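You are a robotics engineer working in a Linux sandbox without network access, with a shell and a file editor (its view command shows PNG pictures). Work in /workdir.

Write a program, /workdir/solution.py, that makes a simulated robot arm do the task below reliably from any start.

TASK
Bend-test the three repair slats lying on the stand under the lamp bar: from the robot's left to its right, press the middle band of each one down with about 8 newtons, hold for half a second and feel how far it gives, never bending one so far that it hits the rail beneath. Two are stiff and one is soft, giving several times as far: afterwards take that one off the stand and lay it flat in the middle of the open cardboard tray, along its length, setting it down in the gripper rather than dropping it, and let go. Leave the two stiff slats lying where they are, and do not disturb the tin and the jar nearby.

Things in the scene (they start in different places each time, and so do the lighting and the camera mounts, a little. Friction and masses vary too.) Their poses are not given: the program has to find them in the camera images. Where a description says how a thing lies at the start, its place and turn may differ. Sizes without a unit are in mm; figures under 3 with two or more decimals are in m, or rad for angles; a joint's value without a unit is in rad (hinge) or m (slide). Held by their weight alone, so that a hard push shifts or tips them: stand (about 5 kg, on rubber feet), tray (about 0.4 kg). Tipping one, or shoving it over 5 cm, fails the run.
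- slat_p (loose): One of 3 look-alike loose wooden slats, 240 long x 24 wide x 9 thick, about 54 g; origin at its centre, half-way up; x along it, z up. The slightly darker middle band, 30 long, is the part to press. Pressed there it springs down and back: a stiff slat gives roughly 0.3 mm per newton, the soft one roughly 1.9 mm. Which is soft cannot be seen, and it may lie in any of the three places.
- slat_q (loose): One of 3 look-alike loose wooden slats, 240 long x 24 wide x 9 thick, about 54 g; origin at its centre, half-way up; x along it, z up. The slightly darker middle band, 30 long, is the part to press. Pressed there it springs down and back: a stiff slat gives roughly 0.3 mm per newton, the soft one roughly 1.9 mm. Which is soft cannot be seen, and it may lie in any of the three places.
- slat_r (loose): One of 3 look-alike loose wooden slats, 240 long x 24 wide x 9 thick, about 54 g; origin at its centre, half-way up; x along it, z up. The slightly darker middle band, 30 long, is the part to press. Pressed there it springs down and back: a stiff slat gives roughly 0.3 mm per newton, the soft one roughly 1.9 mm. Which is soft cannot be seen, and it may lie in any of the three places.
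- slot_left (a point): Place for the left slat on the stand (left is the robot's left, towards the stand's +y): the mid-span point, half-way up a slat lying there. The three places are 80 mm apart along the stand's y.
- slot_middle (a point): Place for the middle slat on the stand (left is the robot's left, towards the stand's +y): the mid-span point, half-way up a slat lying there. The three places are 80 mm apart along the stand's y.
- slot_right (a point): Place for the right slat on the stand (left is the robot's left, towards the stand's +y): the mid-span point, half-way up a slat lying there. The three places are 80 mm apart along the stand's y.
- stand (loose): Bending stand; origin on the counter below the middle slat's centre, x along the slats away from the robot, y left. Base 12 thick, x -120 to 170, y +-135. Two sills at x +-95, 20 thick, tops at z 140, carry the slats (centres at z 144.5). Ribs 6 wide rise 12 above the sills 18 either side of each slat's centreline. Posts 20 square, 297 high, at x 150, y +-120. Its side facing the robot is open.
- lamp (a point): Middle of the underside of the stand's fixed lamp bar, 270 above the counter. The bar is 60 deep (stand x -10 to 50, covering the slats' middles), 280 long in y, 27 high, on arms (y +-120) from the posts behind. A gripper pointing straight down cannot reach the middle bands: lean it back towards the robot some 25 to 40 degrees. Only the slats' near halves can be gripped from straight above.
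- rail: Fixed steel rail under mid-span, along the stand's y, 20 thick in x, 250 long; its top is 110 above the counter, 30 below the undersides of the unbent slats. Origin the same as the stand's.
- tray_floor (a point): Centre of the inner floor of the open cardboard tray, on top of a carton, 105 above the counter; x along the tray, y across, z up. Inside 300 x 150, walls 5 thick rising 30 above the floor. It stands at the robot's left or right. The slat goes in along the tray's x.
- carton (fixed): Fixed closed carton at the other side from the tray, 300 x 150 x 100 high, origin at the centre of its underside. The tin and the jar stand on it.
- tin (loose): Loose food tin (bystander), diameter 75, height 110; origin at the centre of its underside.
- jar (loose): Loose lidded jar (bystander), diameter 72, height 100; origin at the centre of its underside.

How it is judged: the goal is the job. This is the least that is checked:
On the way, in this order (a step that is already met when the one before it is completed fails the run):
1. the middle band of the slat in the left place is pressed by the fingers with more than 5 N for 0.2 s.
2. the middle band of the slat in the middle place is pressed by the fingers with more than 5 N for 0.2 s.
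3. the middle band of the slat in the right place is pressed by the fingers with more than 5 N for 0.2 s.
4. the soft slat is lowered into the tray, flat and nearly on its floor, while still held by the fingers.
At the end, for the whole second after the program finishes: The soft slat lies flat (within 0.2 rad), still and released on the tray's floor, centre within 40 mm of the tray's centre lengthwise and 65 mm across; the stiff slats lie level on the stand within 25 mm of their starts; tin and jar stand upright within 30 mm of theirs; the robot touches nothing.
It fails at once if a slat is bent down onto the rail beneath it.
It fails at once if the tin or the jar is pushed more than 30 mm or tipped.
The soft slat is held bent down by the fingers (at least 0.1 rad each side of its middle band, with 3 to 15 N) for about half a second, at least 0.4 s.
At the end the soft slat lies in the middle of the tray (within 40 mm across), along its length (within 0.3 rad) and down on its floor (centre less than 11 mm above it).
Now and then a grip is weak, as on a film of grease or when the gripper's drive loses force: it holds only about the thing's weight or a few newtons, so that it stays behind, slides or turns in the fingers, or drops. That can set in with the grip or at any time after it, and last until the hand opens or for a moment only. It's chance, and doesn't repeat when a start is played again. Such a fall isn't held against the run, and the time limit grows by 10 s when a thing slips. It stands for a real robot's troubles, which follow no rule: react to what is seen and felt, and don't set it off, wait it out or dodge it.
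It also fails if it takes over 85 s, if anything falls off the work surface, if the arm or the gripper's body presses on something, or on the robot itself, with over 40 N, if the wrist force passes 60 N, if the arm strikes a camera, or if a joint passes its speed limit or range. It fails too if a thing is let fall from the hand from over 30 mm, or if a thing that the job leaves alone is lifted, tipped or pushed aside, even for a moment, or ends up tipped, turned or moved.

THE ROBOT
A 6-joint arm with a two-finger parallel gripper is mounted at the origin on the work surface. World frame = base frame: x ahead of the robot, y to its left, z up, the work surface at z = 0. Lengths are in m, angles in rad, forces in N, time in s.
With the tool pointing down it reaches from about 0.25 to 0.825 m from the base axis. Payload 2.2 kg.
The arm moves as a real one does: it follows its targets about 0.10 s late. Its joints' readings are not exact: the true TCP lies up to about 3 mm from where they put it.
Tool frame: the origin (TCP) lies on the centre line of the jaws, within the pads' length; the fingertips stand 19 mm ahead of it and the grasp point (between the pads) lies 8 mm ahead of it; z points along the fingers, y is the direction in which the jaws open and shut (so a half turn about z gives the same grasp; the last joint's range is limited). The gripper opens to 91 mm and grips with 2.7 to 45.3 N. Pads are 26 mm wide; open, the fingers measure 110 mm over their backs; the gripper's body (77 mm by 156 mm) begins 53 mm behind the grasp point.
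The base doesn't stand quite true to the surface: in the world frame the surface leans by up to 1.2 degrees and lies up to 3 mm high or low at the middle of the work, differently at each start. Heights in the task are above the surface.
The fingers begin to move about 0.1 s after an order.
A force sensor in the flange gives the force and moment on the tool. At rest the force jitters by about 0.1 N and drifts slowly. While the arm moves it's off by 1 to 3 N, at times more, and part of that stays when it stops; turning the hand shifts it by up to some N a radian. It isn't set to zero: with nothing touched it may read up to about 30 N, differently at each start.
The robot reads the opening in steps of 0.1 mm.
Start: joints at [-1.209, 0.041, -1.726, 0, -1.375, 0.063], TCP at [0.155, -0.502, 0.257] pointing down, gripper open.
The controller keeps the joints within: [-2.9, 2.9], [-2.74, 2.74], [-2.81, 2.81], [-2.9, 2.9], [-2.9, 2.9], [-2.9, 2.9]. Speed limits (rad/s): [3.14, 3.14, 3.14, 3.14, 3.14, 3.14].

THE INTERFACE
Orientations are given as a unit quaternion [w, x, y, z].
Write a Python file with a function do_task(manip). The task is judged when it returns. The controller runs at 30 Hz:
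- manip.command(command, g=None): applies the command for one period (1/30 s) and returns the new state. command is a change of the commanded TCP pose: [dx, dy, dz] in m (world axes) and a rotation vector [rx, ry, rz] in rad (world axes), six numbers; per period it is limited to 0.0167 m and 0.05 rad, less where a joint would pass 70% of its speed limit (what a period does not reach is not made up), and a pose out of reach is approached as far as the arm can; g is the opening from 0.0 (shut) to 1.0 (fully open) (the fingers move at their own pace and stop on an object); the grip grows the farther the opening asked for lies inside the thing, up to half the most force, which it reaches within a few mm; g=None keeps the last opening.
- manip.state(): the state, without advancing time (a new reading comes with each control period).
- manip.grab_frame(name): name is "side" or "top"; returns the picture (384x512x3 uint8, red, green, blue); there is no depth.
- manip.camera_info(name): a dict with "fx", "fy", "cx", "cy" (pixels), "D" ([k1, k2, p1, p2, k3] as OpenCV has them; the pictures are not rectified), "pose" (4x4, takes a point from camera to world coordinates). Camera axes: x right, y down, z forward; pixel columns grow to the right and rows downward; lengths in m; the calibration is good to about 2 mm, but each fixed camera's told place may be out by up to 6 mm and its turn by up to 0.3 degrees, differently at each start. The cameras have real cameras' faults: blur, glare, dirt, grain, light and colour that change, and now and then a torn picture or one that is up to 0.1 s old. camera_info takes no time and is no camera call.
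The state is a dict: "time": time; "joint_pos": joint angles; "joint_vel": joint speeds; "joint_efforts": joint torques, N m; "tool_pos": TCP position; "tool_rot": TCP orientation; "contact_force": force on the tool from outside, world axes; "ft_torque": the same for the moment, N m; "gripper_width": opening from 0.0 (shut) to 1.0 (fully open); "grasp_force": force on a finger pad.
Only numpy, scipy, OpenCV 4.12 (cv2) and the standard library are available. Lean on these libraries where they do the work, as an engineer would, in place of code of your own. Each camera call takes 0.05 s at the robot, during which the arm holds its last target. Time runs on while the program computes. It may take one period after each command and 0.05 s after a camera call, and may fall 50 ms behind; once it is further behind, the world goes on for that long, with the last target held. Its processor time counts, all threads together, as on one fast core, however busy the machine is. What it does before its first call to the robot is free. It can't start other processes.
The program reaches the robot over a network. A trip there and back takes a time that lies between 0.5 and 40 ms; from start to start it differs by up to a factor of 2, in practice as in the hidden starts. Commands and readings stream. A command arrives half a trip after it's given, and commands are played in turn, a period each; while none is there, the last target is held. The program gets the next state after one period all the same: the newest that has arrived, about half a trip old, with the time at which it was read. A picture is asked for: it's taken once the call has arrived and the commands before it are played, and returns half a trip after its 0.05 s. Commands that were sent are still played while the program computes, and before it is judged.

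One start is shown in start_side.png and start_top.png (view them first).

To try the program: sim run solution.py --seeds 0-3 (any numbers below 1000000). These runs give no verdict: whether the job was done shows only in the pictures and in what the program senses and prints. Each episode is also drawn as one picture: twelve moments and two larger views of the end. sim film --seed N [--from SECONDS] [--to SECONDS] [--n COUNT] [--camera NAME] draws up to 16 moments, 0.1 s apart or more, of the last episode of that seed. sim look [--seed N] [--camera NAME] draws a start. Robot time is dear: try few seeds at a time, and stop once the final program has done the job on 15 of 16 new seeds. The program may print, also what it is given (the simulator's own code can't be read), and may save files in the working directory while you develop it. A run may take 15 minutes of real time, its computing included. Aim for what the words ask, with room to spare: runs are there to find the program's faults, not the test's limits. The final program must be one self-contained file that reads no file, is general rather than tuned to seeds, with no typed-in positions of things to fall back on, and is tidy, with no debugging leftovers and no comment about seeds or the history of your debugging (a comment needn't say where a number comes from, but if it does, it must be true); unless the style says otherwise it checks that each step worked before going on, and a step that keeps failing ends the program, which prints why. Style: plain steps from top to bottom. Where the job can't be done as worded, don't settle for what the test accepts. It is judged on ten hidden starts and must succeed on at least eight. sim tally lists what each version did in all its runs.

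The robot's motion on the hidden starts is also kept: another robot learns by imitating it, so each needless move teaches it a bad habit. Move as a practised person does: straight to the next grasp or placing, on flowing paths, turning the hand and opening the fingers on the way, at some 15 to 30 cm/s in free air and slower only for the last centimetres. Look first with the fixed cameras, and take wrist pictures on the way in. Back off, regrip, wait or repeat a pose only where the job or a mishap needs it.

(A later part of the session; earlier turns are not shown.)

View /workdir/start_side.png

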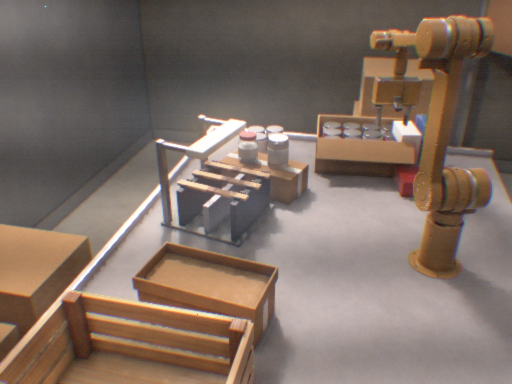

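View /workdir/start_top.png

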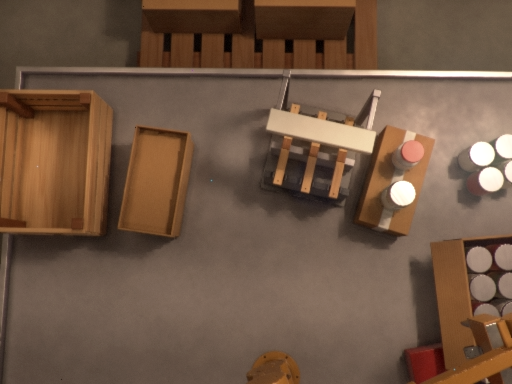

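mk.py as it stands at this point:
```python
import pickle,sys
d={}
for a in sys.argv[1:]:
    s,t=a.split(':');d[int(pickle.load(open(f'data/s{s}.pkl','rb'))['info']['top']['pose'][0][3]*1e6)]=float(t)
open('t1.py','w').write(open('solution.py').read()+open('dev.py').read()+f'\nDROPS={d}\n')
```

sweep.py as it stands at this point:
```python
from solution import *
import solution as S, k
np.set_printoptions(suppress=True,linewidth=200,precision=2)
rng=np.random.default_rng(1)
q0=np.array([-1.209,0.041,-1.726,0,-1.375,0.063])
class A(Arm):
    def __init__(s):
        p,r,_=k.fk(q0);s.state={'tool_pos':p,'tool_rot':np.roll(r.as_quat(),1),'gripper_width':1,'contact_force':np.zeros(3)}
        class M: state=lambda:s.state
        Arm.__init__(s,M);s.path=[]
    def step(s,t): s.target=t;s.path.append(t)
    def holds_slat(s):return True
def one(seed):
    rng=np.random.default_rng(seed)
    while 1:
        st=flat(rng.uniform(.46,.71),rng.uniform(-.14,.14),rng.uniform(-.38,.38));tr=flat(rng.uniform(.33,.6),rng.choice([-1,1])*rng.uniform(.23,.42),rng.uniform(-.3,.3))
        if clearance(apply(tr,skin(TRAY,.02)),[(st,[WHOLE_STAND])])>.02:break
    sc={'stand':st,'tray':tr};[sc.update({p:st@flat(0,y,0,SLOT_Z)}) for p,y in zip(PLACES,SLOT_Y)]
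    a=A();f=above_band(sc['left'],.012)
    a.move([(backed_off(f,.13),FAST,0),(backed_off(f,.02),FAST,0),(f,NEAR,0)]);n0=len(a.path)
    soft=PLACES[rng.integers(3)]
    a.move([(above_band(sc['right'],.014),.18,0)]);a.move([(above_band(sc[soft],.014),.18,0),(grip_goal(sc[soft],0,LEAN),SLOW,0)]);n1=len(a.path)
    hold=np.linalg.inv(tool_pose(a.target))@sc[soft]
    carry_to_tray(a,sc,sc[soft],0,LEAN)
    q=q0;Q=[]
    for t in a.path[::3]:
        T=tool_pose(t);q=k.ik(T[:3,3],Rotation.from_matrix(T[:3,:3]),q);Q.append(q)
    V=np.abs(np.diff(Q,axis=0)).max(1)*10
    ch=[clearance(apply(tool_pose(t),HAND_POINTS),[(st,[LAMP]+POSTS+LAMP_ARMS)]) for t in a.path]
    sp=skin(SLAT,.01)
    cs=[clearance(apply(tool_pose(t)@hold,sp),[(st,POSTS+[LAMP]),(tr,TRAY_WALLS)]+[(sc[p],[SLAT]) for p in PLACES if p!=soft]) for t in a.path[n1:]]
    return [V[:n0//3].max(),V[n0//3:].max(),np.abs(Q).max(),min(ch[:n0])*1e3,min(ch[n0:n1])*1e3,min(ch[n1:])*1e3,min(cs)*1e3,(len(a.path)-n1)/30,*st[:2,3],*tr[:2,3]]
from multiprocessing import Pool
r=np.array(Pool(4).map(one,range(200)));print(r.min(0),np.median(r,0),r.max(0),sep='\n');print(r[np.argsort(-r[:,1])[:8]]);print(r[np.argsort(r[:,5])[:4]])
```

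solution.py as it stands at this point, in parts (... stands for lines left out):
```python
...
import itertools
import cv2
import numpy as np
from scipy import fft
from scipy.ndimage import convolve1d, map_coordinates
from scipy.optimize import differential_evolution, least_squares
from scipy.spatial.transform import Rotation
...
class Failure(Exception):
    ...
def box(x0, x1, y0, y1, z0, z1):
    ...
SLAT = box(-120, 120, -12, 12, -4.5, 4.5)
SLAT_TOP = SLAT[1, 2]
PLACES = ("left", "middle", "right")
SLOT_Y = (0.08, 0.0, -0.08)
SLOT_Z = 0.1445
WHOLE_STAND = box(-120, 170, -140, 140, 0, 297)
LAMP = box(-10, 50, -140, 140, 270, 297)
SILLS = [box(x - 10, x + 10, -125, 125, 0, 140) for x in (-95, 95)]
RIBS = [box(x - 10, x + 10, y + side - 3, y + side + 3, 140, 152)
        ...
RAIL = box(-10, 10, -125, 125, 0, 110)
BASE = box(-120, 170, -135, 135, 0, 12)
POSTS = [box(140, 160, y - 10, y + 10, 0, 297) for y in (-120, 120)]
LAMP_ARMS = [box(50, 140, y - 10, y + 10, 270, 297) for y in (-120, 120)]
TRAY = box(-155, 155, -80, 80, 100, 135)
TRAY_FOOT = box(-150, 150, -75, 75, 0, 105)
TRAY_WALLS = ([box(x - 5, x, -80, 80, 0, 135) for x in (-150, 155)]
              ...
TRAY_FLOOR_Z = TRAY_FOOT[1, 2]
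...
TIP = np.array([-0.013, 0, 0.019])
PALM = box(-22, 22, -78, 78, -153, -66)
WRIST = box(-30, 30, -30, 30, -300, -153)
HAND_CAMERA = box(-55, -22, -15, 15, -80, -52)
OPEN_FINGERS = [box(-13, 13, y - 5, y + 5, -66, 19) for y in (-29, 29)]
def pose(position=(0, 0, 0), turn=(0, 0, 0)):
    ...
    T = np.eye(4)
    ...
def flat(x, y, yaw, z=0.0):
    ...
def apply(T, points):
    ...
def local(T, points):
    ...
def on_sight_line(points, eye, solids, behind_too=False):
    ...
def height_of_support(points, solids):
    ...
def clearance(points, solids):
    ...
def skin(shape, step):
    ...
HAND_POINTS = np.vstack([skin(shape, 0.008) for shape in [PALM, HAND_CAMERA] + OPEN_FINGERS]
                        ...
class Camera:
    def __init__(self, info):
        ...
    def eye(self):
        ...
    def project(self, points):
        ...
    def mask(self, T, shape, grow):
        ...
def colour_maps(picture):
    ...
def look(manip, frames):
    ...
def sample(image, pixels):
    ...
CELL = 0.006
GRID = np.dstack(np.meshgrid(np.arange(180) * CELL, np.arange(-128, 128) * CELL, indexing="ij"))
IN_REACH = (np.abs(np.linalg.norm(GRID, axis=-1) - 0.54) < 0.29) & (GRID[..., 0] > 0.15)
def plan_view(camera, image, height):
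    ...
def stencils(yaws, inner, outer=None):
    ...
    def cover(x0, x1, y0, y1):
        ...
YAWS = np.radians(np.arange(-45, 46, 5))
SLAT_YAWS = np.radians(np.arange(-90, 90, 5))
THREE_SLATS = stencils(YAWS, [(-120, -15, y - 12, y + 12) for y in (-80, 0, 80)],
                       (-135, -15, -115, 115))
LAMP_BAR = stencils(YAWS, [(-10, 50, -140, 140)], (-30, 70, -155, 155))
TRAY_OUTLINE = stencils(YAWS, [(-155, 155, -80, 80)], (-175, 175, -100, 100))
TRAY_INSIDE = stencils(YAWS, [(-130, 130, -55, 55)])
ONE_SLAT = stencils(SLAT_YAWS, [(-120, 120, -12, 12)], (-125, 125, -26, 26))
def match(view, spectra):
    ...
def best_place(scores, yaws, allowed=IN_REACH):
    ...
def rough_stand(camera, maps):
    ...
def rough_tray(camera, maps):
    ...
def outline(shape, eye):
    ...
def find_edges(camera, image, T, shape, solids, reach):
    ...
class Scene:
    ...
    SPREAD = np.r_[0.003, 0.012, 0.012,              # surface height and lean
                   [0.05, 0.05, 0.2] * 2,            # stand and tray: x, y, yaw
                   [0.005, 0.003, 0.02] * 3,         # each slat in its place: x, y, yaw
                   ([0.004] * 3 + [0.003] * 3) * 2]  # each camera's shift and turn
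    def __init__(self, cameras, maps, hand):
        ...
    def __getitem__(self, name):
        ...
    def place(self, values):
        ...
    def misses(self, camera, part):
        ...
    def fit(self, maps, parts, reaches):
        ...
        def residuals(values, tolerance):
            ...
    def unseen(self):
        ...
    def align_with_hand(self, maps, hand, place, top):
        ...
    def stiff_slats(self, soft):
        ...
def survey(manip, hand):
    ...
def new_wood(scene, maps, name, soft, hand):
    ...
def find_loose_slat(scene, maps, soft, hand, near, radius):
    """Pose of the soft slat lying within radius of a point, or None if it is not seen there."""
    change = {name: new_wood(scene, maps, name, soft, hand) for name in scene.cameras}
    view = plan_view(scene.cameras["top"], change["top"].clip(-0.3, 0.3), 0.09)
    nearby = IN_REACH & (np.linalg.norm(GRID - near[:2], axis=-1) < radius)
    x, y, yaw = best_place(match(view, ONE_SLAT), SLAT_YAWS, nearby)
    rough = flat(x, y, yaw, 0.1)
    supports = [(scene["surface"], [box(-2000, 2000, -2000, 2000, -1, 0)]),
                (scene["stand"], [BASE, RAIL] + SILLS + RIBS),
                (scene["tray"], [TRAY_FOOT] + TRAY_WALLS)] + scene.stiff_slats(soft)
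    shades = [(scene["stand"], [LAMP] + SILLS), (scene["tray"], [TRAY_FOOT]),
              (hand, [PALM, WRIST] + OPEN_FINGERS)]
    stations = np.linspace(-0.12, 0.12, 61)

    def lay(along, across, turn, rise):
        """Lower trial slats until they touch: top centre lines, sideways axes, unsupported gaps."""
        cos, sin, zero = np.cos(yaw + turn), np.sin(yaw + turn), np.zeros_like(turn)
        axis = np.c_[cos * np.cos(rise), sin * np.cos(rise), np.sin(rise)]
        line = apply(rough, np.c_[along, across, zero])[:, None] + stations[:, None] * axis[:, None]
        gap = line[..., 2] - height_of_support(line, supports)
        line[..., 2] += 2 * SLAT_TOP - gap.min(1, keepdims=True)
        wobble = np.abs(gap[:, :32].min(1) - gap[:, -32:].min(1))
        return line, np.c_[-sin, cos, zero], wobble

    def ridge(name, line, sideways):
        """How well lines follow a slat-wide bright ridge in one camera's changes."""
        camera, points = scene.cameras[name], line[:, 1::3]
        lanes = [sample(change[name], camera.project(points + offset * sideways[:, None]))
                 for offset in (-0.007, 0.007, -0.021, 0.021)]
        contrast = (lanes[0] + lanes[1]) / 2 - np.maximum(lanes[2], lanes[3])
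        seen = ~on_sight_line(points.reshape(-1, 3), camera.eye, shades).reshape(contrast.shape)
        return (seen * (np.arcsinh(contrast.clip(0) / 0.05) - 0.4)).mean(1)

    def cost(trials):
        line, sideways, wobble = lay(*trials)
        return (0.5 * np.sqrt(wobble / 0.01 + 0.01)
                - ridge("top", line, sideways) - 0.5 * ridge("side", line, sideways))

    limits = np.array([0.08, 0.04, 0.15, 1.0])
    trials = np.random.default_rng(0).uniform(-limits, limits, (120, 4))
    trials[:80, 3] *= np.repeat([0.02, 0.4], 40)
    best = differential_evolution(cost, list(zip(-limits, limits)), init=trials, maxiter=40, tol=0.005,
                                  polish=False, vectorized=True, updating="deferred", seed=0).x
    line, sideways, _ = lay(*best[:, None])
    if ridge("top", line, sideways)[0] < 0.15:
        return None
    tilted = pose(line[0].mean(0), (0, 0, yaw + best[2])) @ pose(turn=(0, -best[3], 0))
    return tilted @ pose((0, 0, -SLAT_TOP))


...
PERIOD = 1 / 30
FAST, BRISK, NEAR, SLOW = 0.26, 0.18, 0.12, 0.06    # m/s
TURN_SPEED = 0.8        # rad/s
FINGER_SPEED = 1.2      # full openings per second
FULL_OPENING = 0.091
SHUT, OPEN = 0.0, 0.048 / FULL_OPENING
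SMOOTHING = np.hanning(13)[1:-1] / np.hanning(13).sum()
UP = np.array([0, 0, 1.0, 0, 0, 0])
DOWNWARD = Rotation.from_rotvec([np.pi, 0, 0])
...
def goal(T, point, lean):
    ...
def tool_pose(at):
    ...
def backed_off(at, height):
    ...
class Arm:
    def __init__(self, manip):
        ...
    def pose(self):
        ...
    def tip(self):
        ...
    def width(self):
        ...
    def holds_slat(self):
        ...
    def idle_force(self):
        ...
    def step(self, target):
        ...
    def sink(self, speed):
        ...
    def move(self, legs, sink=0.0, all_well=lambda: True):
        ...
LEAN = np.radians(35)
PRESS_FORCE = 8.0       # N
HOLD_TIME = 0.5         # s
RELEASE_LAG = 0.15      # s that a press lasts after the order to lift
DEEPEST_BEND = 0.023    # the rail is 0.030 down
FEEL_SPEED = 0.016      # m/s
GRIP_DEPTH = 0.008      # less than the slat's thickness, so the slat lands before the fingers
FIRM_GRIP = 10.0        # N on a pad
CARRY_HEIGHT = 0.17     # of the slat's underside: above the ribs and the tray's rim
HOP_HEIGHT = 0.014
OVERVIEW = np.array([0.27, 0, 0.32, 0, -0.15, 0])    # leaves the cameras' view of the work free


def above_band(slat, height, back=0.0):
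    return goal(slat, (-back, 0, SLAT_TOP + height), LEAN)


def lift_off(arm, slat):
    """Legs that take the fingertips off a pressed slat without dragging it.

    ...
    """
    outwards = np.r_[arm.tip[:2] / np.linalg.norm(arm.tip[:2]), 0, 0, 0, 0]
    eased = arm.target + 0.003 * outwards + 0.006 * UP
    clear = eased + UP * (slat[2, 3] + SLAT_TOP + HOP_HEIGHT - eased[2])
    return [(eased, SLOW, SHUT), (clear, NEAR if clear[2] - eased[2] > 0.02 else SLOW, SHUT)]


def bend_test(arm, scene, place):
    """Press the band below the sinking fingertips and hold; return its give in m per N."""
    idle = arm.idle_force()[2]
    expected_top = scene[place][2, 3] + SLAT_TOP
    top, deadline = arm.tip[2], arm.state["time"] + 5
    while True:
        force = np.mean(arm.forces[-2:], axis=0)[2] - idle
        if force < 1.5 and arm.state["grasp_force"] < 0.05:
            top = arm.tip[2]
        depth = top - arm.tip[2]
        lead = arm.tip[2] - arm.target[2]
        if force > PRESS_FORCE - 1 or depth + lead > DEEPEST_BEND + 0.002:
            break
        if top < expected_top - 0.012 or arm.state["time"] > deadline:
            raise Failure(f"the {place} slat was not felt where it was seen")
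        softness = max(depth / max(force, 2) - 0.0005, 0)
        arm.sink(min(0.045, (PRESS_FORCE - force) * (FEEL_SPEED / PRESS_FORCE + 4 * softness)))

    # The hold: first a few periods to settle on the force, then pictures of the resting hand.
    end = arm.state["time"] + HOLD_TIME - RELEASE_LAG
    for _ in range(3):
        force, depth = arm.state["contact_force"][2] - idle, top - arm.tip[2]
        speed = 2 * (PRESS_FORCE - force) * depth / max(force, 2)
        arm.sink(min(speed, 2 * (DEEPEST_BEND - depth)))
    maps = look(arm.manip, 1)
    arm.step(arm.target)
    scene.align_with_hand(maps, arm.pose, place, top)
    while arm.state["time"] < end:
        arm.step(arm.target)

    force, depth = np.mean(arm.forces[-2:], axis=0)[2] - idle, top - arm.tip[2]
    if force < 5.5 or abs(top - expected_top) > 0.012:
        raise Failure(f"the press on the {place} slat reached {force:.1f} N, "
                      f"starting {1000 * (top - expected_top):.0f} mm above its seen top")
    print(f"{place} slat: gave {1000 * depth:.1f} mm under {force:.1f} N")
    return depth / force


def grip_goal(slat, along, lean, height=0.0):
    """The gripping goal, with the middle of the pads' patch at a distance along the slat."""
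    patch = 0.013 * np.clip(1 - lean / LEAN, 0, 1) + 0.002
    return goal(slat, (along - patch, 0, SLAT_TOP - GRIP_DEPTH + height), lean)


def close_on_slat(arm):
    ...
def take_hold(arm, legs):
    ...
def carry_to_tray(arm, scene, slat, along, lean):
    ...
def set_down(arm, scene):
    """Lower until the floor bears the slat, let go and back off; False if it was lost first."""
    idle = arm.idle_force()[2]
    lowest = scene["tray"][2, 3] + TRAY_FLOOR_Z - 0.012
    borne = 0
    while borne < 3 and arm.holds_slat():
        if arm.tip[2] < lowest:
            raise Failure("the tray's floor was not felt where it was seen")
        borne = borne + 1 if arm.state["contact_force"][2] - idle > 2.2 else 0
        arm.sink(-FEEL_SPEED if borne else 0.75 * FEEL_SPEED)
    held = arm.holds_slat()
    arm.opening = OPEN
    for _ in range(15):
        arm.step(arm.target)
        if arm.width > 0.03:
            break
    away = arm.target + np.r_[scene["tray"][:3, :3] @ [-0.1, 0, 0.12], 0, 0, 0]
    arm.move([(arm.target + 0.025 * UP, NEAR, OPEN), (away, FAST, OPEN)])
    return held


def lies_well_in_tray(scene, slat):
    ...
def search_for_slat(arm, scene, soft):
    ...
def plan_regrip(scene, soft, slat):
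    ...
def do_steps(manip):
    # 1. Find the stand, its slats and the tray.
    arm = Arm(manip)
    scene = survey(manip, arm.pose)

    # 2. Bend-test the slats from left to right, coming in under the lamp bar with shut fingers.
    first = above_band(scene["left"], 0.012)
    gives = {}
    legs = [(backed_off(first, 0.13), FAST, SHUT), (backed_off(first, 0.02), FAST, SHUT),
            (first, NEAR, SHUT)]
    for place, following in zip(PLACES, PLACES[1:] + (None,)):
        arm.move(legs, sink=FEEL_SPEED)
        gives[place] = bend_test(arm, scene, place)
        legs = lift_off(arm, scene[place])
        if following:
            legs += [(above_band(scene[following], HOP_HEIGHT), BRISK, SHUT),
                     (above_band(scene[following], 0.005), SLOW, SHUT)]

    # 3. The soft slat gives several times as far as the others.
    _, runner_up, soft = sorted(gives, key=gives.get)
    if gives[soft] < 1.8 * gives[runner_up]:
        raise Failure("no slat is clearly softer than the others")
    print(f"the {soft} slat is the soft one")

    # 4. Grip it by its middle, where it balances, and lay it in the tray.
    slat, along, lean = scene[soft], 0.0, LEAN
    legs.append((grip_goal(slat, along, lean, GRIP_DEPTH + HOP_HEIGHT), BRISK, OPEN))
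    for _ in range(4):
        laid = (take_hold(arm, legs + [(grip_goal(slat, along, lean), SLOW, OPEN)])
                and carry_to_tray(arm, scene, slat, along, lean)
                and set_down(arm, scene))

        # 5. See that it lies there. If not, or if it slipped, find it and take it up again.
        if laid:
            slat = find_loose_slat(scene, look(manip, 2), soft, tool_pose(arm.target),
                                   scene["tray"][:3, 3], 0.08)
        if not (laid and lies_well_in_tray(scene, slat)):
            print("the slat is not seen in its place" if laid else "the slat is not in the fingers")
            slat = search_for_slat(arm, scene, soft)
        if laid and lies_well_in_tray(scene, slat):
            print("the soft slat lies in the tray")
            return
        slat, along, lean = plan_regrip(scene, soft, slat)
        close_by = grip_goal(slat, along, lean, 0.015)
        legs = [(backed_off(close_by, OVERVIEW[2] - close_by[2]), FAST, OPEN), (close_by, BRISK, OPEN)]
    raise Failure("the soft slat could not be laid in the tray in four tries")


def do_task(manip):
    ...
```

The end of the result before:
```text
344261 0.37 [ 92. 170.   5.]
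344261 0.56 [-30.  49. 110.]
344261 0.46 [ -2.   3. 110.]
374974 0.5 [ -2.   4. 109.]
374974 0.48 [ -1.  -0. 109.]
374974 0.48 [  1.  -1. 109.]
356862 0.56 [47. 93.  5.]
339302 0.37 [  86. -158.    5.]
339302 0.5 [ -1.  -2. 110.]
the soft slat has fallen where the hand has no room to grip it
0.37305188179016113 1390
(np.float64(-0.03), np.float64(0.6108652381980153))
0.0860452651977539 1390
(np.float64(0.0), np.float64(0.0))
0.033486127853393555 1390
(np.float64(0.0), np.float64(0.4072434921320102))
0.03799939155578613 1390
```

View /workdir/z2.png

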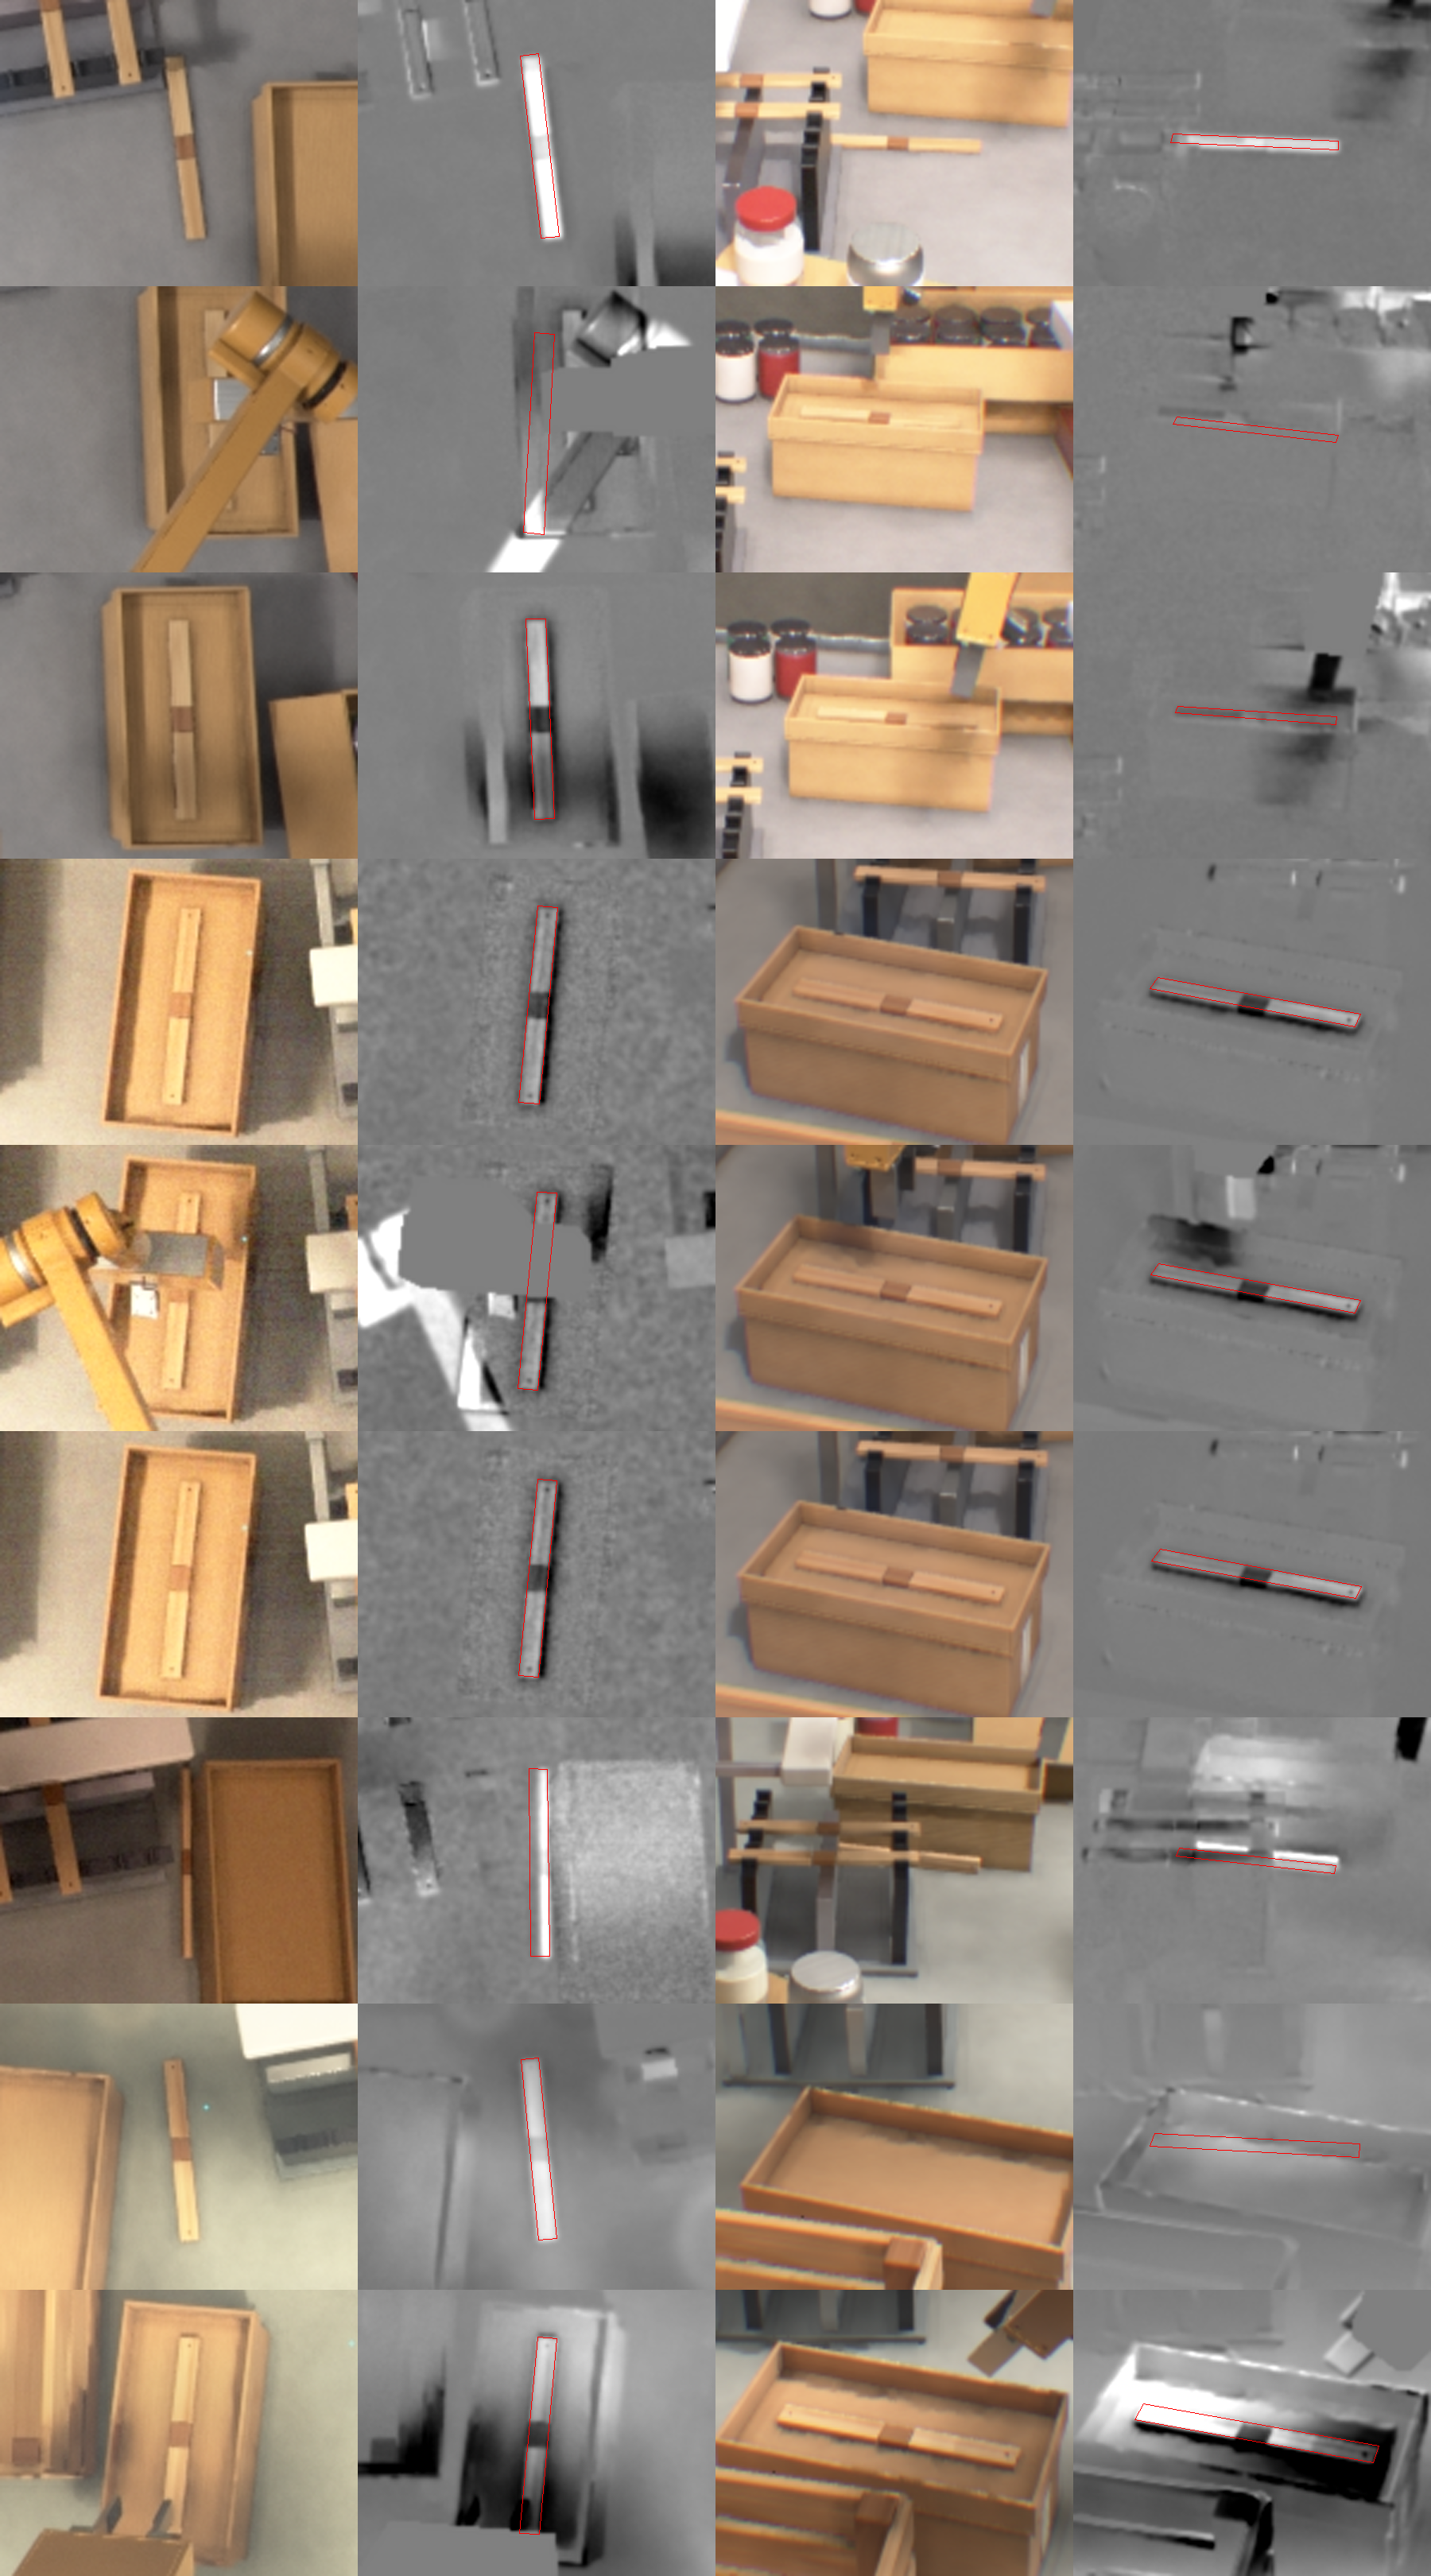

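```bash
cd /workdir; python3 - <<'E'
t=open('solution.py').read()
def rep(a,b):
    global t
    assert t.count(a)==1,a
    t=t.replace(a,b)
rep('''    away = arm.target + np.r_[scene["tray"][:3, :3] @ [-0.1, 0, 0.12], 0, 0, 0]
''','''    away = goal(scene["tray"], (-0.08, 0, TRAY_FLOOR_Z + 0.115), LEAN)
''')
rep('''change["top"].clip(-0.3, 0.3), 0.09)
''','''change["top"], 0.09)
    view = np.clip(view - cv2.blur(view, (15, 15)), -0.3, 0.3)
''')
open('solution.py','w').write(t)
t=open('sweep.py').read()
t=t.replace("    q=q0;Q=[]","    n2=len(a.path);a.move([(a.target+.025*UP,NEAR,0),(goal(tr,(-.08,0,.22),LEAN),FAST,0)]);a.move([(backed_off(a.target,.06),FAST,0),(OVERVIEW,FAST,0)])\n    q=q0;Q=[]").replace("a.path[n1:]]","a.path[n1:n2]]").replace("np.abs(Q).max()","np.abs(Q)[:,2].max()")
open('sweep.py','w').write(t)
E
python3 fv.py 344261 374974 364691; OMP_NUM_THREADS=1 OPENBLAS_NUM_THREADS=1 python3 sweep.py
python3 mk.py 5:0.8 8:1.3 11:0.35 0:1.7 3:0.7; sim run t1.py --seeds 0,3,5,8,11
```

```text
344261 0.47 [ 92. 170.   5.]
344261 0.71 [-30.  49. 110.]
344261 0.51 [ -2.   3. 110.]
374974 0.92 [ -2.   4. 109.]
374974 0.55 [ -1.  -0. 109.]
374974 0.55 [  1.  -1. 109.]
364691 0.6 [ -1.  -1. 109.]
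364691 0.45 [ -0.  -1. 110.]
364691 0.44 [ -0.  -1. 110.]
[ 0.57  0.77  2.17 19.33 18.19 15.12 21.    4.7   0.46 -0.13  0.33 -0.42]
[ 0.75  1.15  2.3  19.33 18.19 28.   21.    5.88  0.6   0.01  0.46  0.23]
[ 1.17  1.6   2.61 19.34 18.19 28.13 26.91  7.33  0.71  0.14  0.6   0.42]
[[ 0.9   1.6   2.31 19.33 18.19 27.85 21.    6.57  0.59  0.13  0.59 -0.31]
 [ 1.03  1.56  2.47 19.34 18.19 27.85 21.    6.07  0.5   0.07  0.44 -0.33]
 [ 0.6   1.56  2.33 19.33 18.19 27.97 21.    6.97  0.61 -0.06  0.39  0.36]
 [ 0.93  1.56  2.39 19.33 18.19 27.98 21.    7.33  0.57  0.12  0.35 -0.37]
 [ 0.86  1.54  2.27 19.33 18.19 27.85 21.    6.6   0.62  0.14  0.47 -0.27]
 [ 0.6   1.53  2.28 19.33 18.19 28.   26.91  6.9   0.67 -0.13  0.38  0.36]
 [ 0.59  1.51  2.39 19.33 18.19 28.01 26.91  5.17  0.68 -0.03  0.45  0.23]
 [ 0.79  1.5   2.18 19.33 18.19 27.85 21.    6.67  0.64  0.05  0.52 -0.32]]
[[ 0.75  0.9   2.41 19.33 18.19 15.12 26.91  5.53  0.47 -0.11  0.59 -0.4 ]
 [ 0.94  1.32  2.44 19.33 18.19 17.85 21.    6.93  0.48 -0.06  0.58 -0.37]
 [ 0.78  1.39  2.45 19.33 18.19 20.03 21.    5.43  0.49  0.01  0.47  0.28]
 [ 0.75  1.18  2.56 19.33 18.19 22.53 26.91  6.07  0.47 -0.06  0.58  0.3 ]]
seed 0: ran (28.05 s, 1.09 s of it while the program computed)
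  peaks (forces smoothed over 0.04 s; joint_speed as a share of its limit): {'wrist_N': 8.26, 'joint_speed': 0.35}
  printed:
      shift [-0.5  4.4  4.6] left slat: gave 19.8 mm under 7.5 N
      shift [0.8 0.1 0.2] middle slat: gave 3.7 mm under 7.7 N
      shift [ 0.5 -0.2  0.2] right slat: gave 3.5 mm under 7.6 N
    the left slat is the soft one
    carry at 13.1 [0.    0.611]
    the slat is not in the fingers
    found: tray [  5. -17. 110.] stand [-275.  306.  110.] dir [ 1.    0.02 -0.  ]
    carry at 22.2 [0. 0.]
    found: tray [ -0.   2. 110.] stand [-282.  324.  110.] dir [ 1. -0. -0.]
    the soft slat lies in the tray
    key 341021
seed 3: ran (18.12 s, 1.35 s of it while the program computed)
  peaks (forces smoothed over 0.04 s; joint_speed as a share of its limit): {'wrist_N': 9.9, 'joint_speed': 0.42}
  printed:
      shift [-0.4  6.1  0.3] left slat: gave 4.0 mm under 7.5 N
      shift [ 0.1  0.3 -0.3] middle slat: gave 19.8 mm under 7.2 N
      shift [ 0.2 -0.1 -0.2] right slat: gave 4.9 mm under 9.1 N
    the middle slat is the soft one
    carry at 12.9 [0.    0.611]
    the slat is not in the fingers
    found: tray [ 117. -264.  144.] stand [-15.  48. 144.] dir [ 0.9   0.44 -0.  ]
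    Stopped: the soft slat has fallen where the hand has no room to grip it
    key 336197
seed 5: ran (26.46 s, 1.07 s of it while the program computed)
  peaks (forces smoothed over 0.04 s; joint_speed as a share of its limit): {'wrist_N': 8.69, 'joint_speed': 0.33}
  printed:
      shift [ 0.4 -0.2  1.1] left slat: gave 21.5 mm under 8.2 N
      shift [ 0.2  0.3 -0.1] middle slat: gave 4.0 mm under 8.4 N
      shift [ 0.1 -0.1 -0.2] right slat: gave 4.0 mm under 8.8 N
    the left slat is the soft one
    carry at 13.6 [0.    0.611]
    the slat is not in the fingers
    found: tray [185. 325. 153.] stand [-80.  -3. 153.] dir [ 1.    0.07 -0.  ]
    carry at 19.9 [-0.045  0.611]
    found: tray [  0.   4. 110.] stand [-311. -294.  110.] dir [ 1.    0.03 -0.  ]
    the soft slat lies in the tray
    key 344261
seed 8: ran (27.52 s, 0.74 s of it while the program computed)
  peaks (forces smoothed over 0.04 s; joint_speed as a share of its limit): {'wrist_N': 8.57, 'joint_speed': 0.41}
  printed:
      shift [0.6 6.8 3. ] left slat: gave 3.4 mm under 7.6 N
      shift [0.7 1.1 0.2] middle slat: gave 3.9 mm under 7.6 N
      shift [ 0.4  0.4 -0.3] right slat: gave 21.0 mm under 8.0 N
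    the right slat is the soft one
    carry at 12.9 [0.    0.611]
    the slat is not in the fingers
    found: tray [ 44. 169.   5.] stand [ -49. -215.    5.] dir [ 1.   -0.03  0.  ]
    carry at 20.2 [0. 0.]
    found: tray [ -2.   1. 110.] stand [ -60. -389.  110.] dir [1.   0.01 0.  ]
    the soft slat lies in the tray
    key 350501
seed 11: ran (26.45 s, 0.96 s of it while the program computed)
  peaks (forces smoothed over 0.04 s; joint_speed as a share of its limit): {'wrist_N': 9.24, 'joint_speed': 0.33}
  printed:
      shift [ 6.8  0.9 -0.3] left slat: gave 20.0 mm under 7.8 N
      shift [ 0.3 -0.3 -0.2] middle slat: gave 3.5 mm under 7.8 N
      shift [ 0.3 -0.1  0.1] right slat: gave 4.8 mm under 8.6 N
    the left slat is the soft one
    carry at 13.5 [0.    0.611]
    the slat is not in the fingers
    found: tray [ 175. -312.  144.] stand [ -9.  83. 144.] dir [0.96 0.27 0.  ]
    carry at 20.0 [0.    0.407]
    found: tray [ -3.  -1. 110.] stand [-101.  430.  110.] dir [ 1.   -0.03  0.  ]
    the soft slat lies in the tray
    key 339302
seed 0 drawn, picture: /workdir/pics/film_35_0.png
seed 3 drawn, picture: /workdir/pics/film_35_3.png
seed 5 drawn, picture: /workdir/pics/film_35_5.png
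seed 8 drawn, picture: /workdir/pics/film_35_8.png
seed 11 drawn, picture: /workdir/pics/film_35_11.png
5 run
```

```bash
cd /workdir; python3 - <<'E'
t=open('solution.py').read()
def rep(a,b):
    global t
    assert t.count(a)==1,a
    t=t.replace(a,b)
a=t.index('def bend_test(');b=t.index('def grip_goal')
t=t[:a]+'''def press(arm, scene, place):
    """Press the band below the sinking fingertips and hold; its give in m/N, or None if amiss."""
    idle = first_idle = arm.idle_force()[2]
    seen_top = scene[place][2, 3] + SLAT_TOP
    top, deadline = arm.tip[2], arm.state["time"] + 5

    def force_and_depth():
        return np.mean(arm.forces[-2:], axis=0)[2] - idle, top - arm.tip[2]

    # Load the slat, the faster the softer it proves, up to the force or the deepest safe bend.
    while True:
        force, depth = force_and_depth()
        if force < 3 and arm.state["grasp_force"] < 0.05:
            top, depth = arm.tip[2], 0
            idle = np.clip(arm.idle_force()[2], first_idle - 1.5, first_idle + 1.5)
        if force > PRESS_FORCE - 1 or top - arm.target[2] > DEEPEST_BEND + 0.002:
            break
        if top < seen_top - 0.012 or arm.state["time"] > deadline:
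            print(f"{place} slat: not felt where it was seen")
            return None
        softness = max(depth / max(force, 2) - 0.0005, 0)
        arm.sink(min(0.045, (PRESS_FORCE - force) * (FEEL_SPEED / PRESS_FORCE + 4 * softness)))

    # Hold: settle on the force, and use the pause to picture the resting hand.
    end = arm.state["time"] + HOLD_TIME - RELEASE_LAG
    for _ in range(3):
        force, depth = force_and_depth()
        arm.sink(3 * min((PRESS_FORCE - force) * depth / max(force, 2), DEEPEST_BEND - depth))
    maps = look(arm.manip, 1)
    arm.step(arm.target)
    while arm.state["time"] < end:
        arm.step(arm.target)

    force, depth = force_and_depth()
    print(f"{place} slat: gave {1000 * depth:.1f} mm under {force:.1f} N")
    if force < 5.5 or top > seen_top + 0.012:
        return None
    scene.align_with_hand(maps, arm.pose, place, top)
    return depth / force


def bend_test(arm, scene, place, legs):
    """Follow legs to just above a slat's band and measure its give, in m/N."""
    for _ in range(3):
        arm.move(legs, sink=FEEL_SPEED)
        give = press(arm, scene, place)
        if give is not None:
            return give
        legs = lift_off(arm, scene[place]) + [(above_band(scene[place], 0.01), SLOW, SHUT)]
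    raise Failure(f"the {place} slat could not be pressed properly in three tries")


'''+t[b:]
rep('''        arm.move(legs, sink=FEEL_SPEED)
        gives[place] = bend_test(arm, scene, place)
''','''        gives[place] = bend_test(arm, scene, place, legs)
''')
rep('''def above_band(slat, height, back=0.0):
    return goal(slat, (-back, 0,''','''def above_band(slat, height):
    return goal(slat, (0, 0,''')
rep('''    """The gripping goal, with the middle of the pads' patch at a distance along the slat."""''','''    """The gripping goal, with the pads' contact patch centred at a distance along the slat."""''')
open('solution.py','w').write(t)
E
awk 'length>105{print FILENAME": "FNR": "length}' solution.py; sim run solution.py --seeds 100-107; sim tally | tail -2
```

```text
seed 100: ran (19.45 s, 0.74 s of it while the program computed)
  peaks (forces smoothed over 0.04 s; joint_speed as a share of its limit): {'wrist_N': 8.0, 'joint_speed': 0.3}
  printed:
    left slat: gave 21.4 mm under 8.1 N
    middle slat: gave 3.9 mm under 7.4 N
    right slat: gave 3.3 mm under 7.4 N
    the left slat is the soft one
    the soft slat lies in the tray
seed 101: ran (19.93 s, 0.65 s of it while the program computed)
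  peaks (forces smoothed over 0.04 s; joint_speed as a share of its limit): {'wrist_N': 10.12, 'joint_speed': 0.45}
  printed:
    left slat: gave 3.6 mm under 8.1 N
    middle slat: gave 19.8 mm under 7.5 N
    right slat: gave 4.2 mm under 7.6 N
    the middle slat is the soft one
    the soft slat lies in the tray
seed 102: ran (19.94 s, 0.72 s of it while the program computed)
  peaks (forces smoothed over 0.04 s; joint_speed as a share of its limit): {'wrist_N': 8.01, 'joint_speed': 0.45}
  printed:
    left slat: gave 3.9 mm under 7.3 N
    middle slat: gave 4.2 mm under 8.0 N
    right slat: gave 19.2 mm under 8.1 N
    the right slat is the soft one
    the soft slat lies in the tray
seed 103: ran (19.62 s, 0.69 s of it while the program computed)
  peaks (forces smoothed over 0.04 s; joint_speed as a share of its limit): {'wrist_N': 8.04, 'joint_speed': 0.38}
  printed:
    left slat: gave 3.6 mm under 7.8 N
    middle slat: gave 21.1 mm under 7.9 N
    right slat: gave 3.7 mm under 7.5 N
    the middle slat is the soft one
    the soft slat lies in the tray
seed 104: ran (19.67 s, 0.74 s of it while the program computed)
  peaks (forces smoothed over 0.04 s; joint_speed as a share of its limit): {'wrist_N': 8.22, 'joint_speed': 0.28}
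  printed:
    left slat: gave 3.9 mm under 8.3 N
    middle slat: gave 4.0 mm under 7.6 N
    right slat: gave 19.7 mm under 7.8 N
    the right slat is the soft one
    the soft slat lies in the tray
seed 105: ran (20.52 s, 0.62 s of it while the program computed)
  peaks (forces smoothed over 0.04 s; joint_speed as a share of its limit): {'wrist_N': 8.27, 'joint_speed': 0.45}
  printed:
    left slat: gave 21.2 mm under 7.8 N
    middle slat: gave 4.1 mm under 7.9 N
    right slat: gave 3.9 mm under 7.5 N
    the left slat is the soft one
    the soft slat lies in the tray
seed 106: ran (18.86 s, 0.68 s of it while the program computed)
  peaks (forces smoothed over 0.04 s; joint_speed as a share of its limit): {'wrist_N': 9.68, 'joint_speed': 0.26}
  printed:
    left slat: gave 4.5 mm under 8.2 N
    middle slat: gave 4.8 mm under 8.9 N
    right slat: gave 19.3 mm under 7.3 N
    the right slat is the soft one
    the soft slat lies in the tray
seed 107: ran (19.27 s, 0.67 s of it while the program computed)
  peaks (forces smoothed over 0.04 s; joint_speed as a share of its limit): {'wrist_N': 8.13, 'joint_speed': 0.41}
  printed:
    left slat: gave 4.6 mm under 8.4 N
    middle slat: gave 21.9 mm under 8.3 N
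    right slat: gave 4.1 mm under 8.1 N
    the middle slat is the soft one
    the soft slat lies in the tray
seed 100 drawn, picture: /workdir/pics/film_43_100.png
seed 101 drawn, picture: /workdir/pics/film_43_101.png
seed 102 drawn, picture: /workdir/pics/film_43_102.png
seed 103 drawn, picture: /workdir/pics/film_43_103.png
seed 104 drawn, picture: /workdir/pics/film_43_104.png
seed 105 drawn, picture: /workdir/pics/film_43_105.png
seed 106 drawn, picture: /workdir/pics/film_43_106.png
seed 107 drawn, picture: /workdir/pics/film_43_107.png
8 run
version 7, t1.py: 5 runs, on seeds 0,3,5,8,11; peak wrist force 10 N, highest fall 113 mm, largest shift of a thing to be left alone 3 mm
version 8, solution.py as it stands: 8 runs, on seeds 100-107; peak wrist force 10 N, highest fall 0 mm, largest shift of a thing to be left alone 3 mm
```

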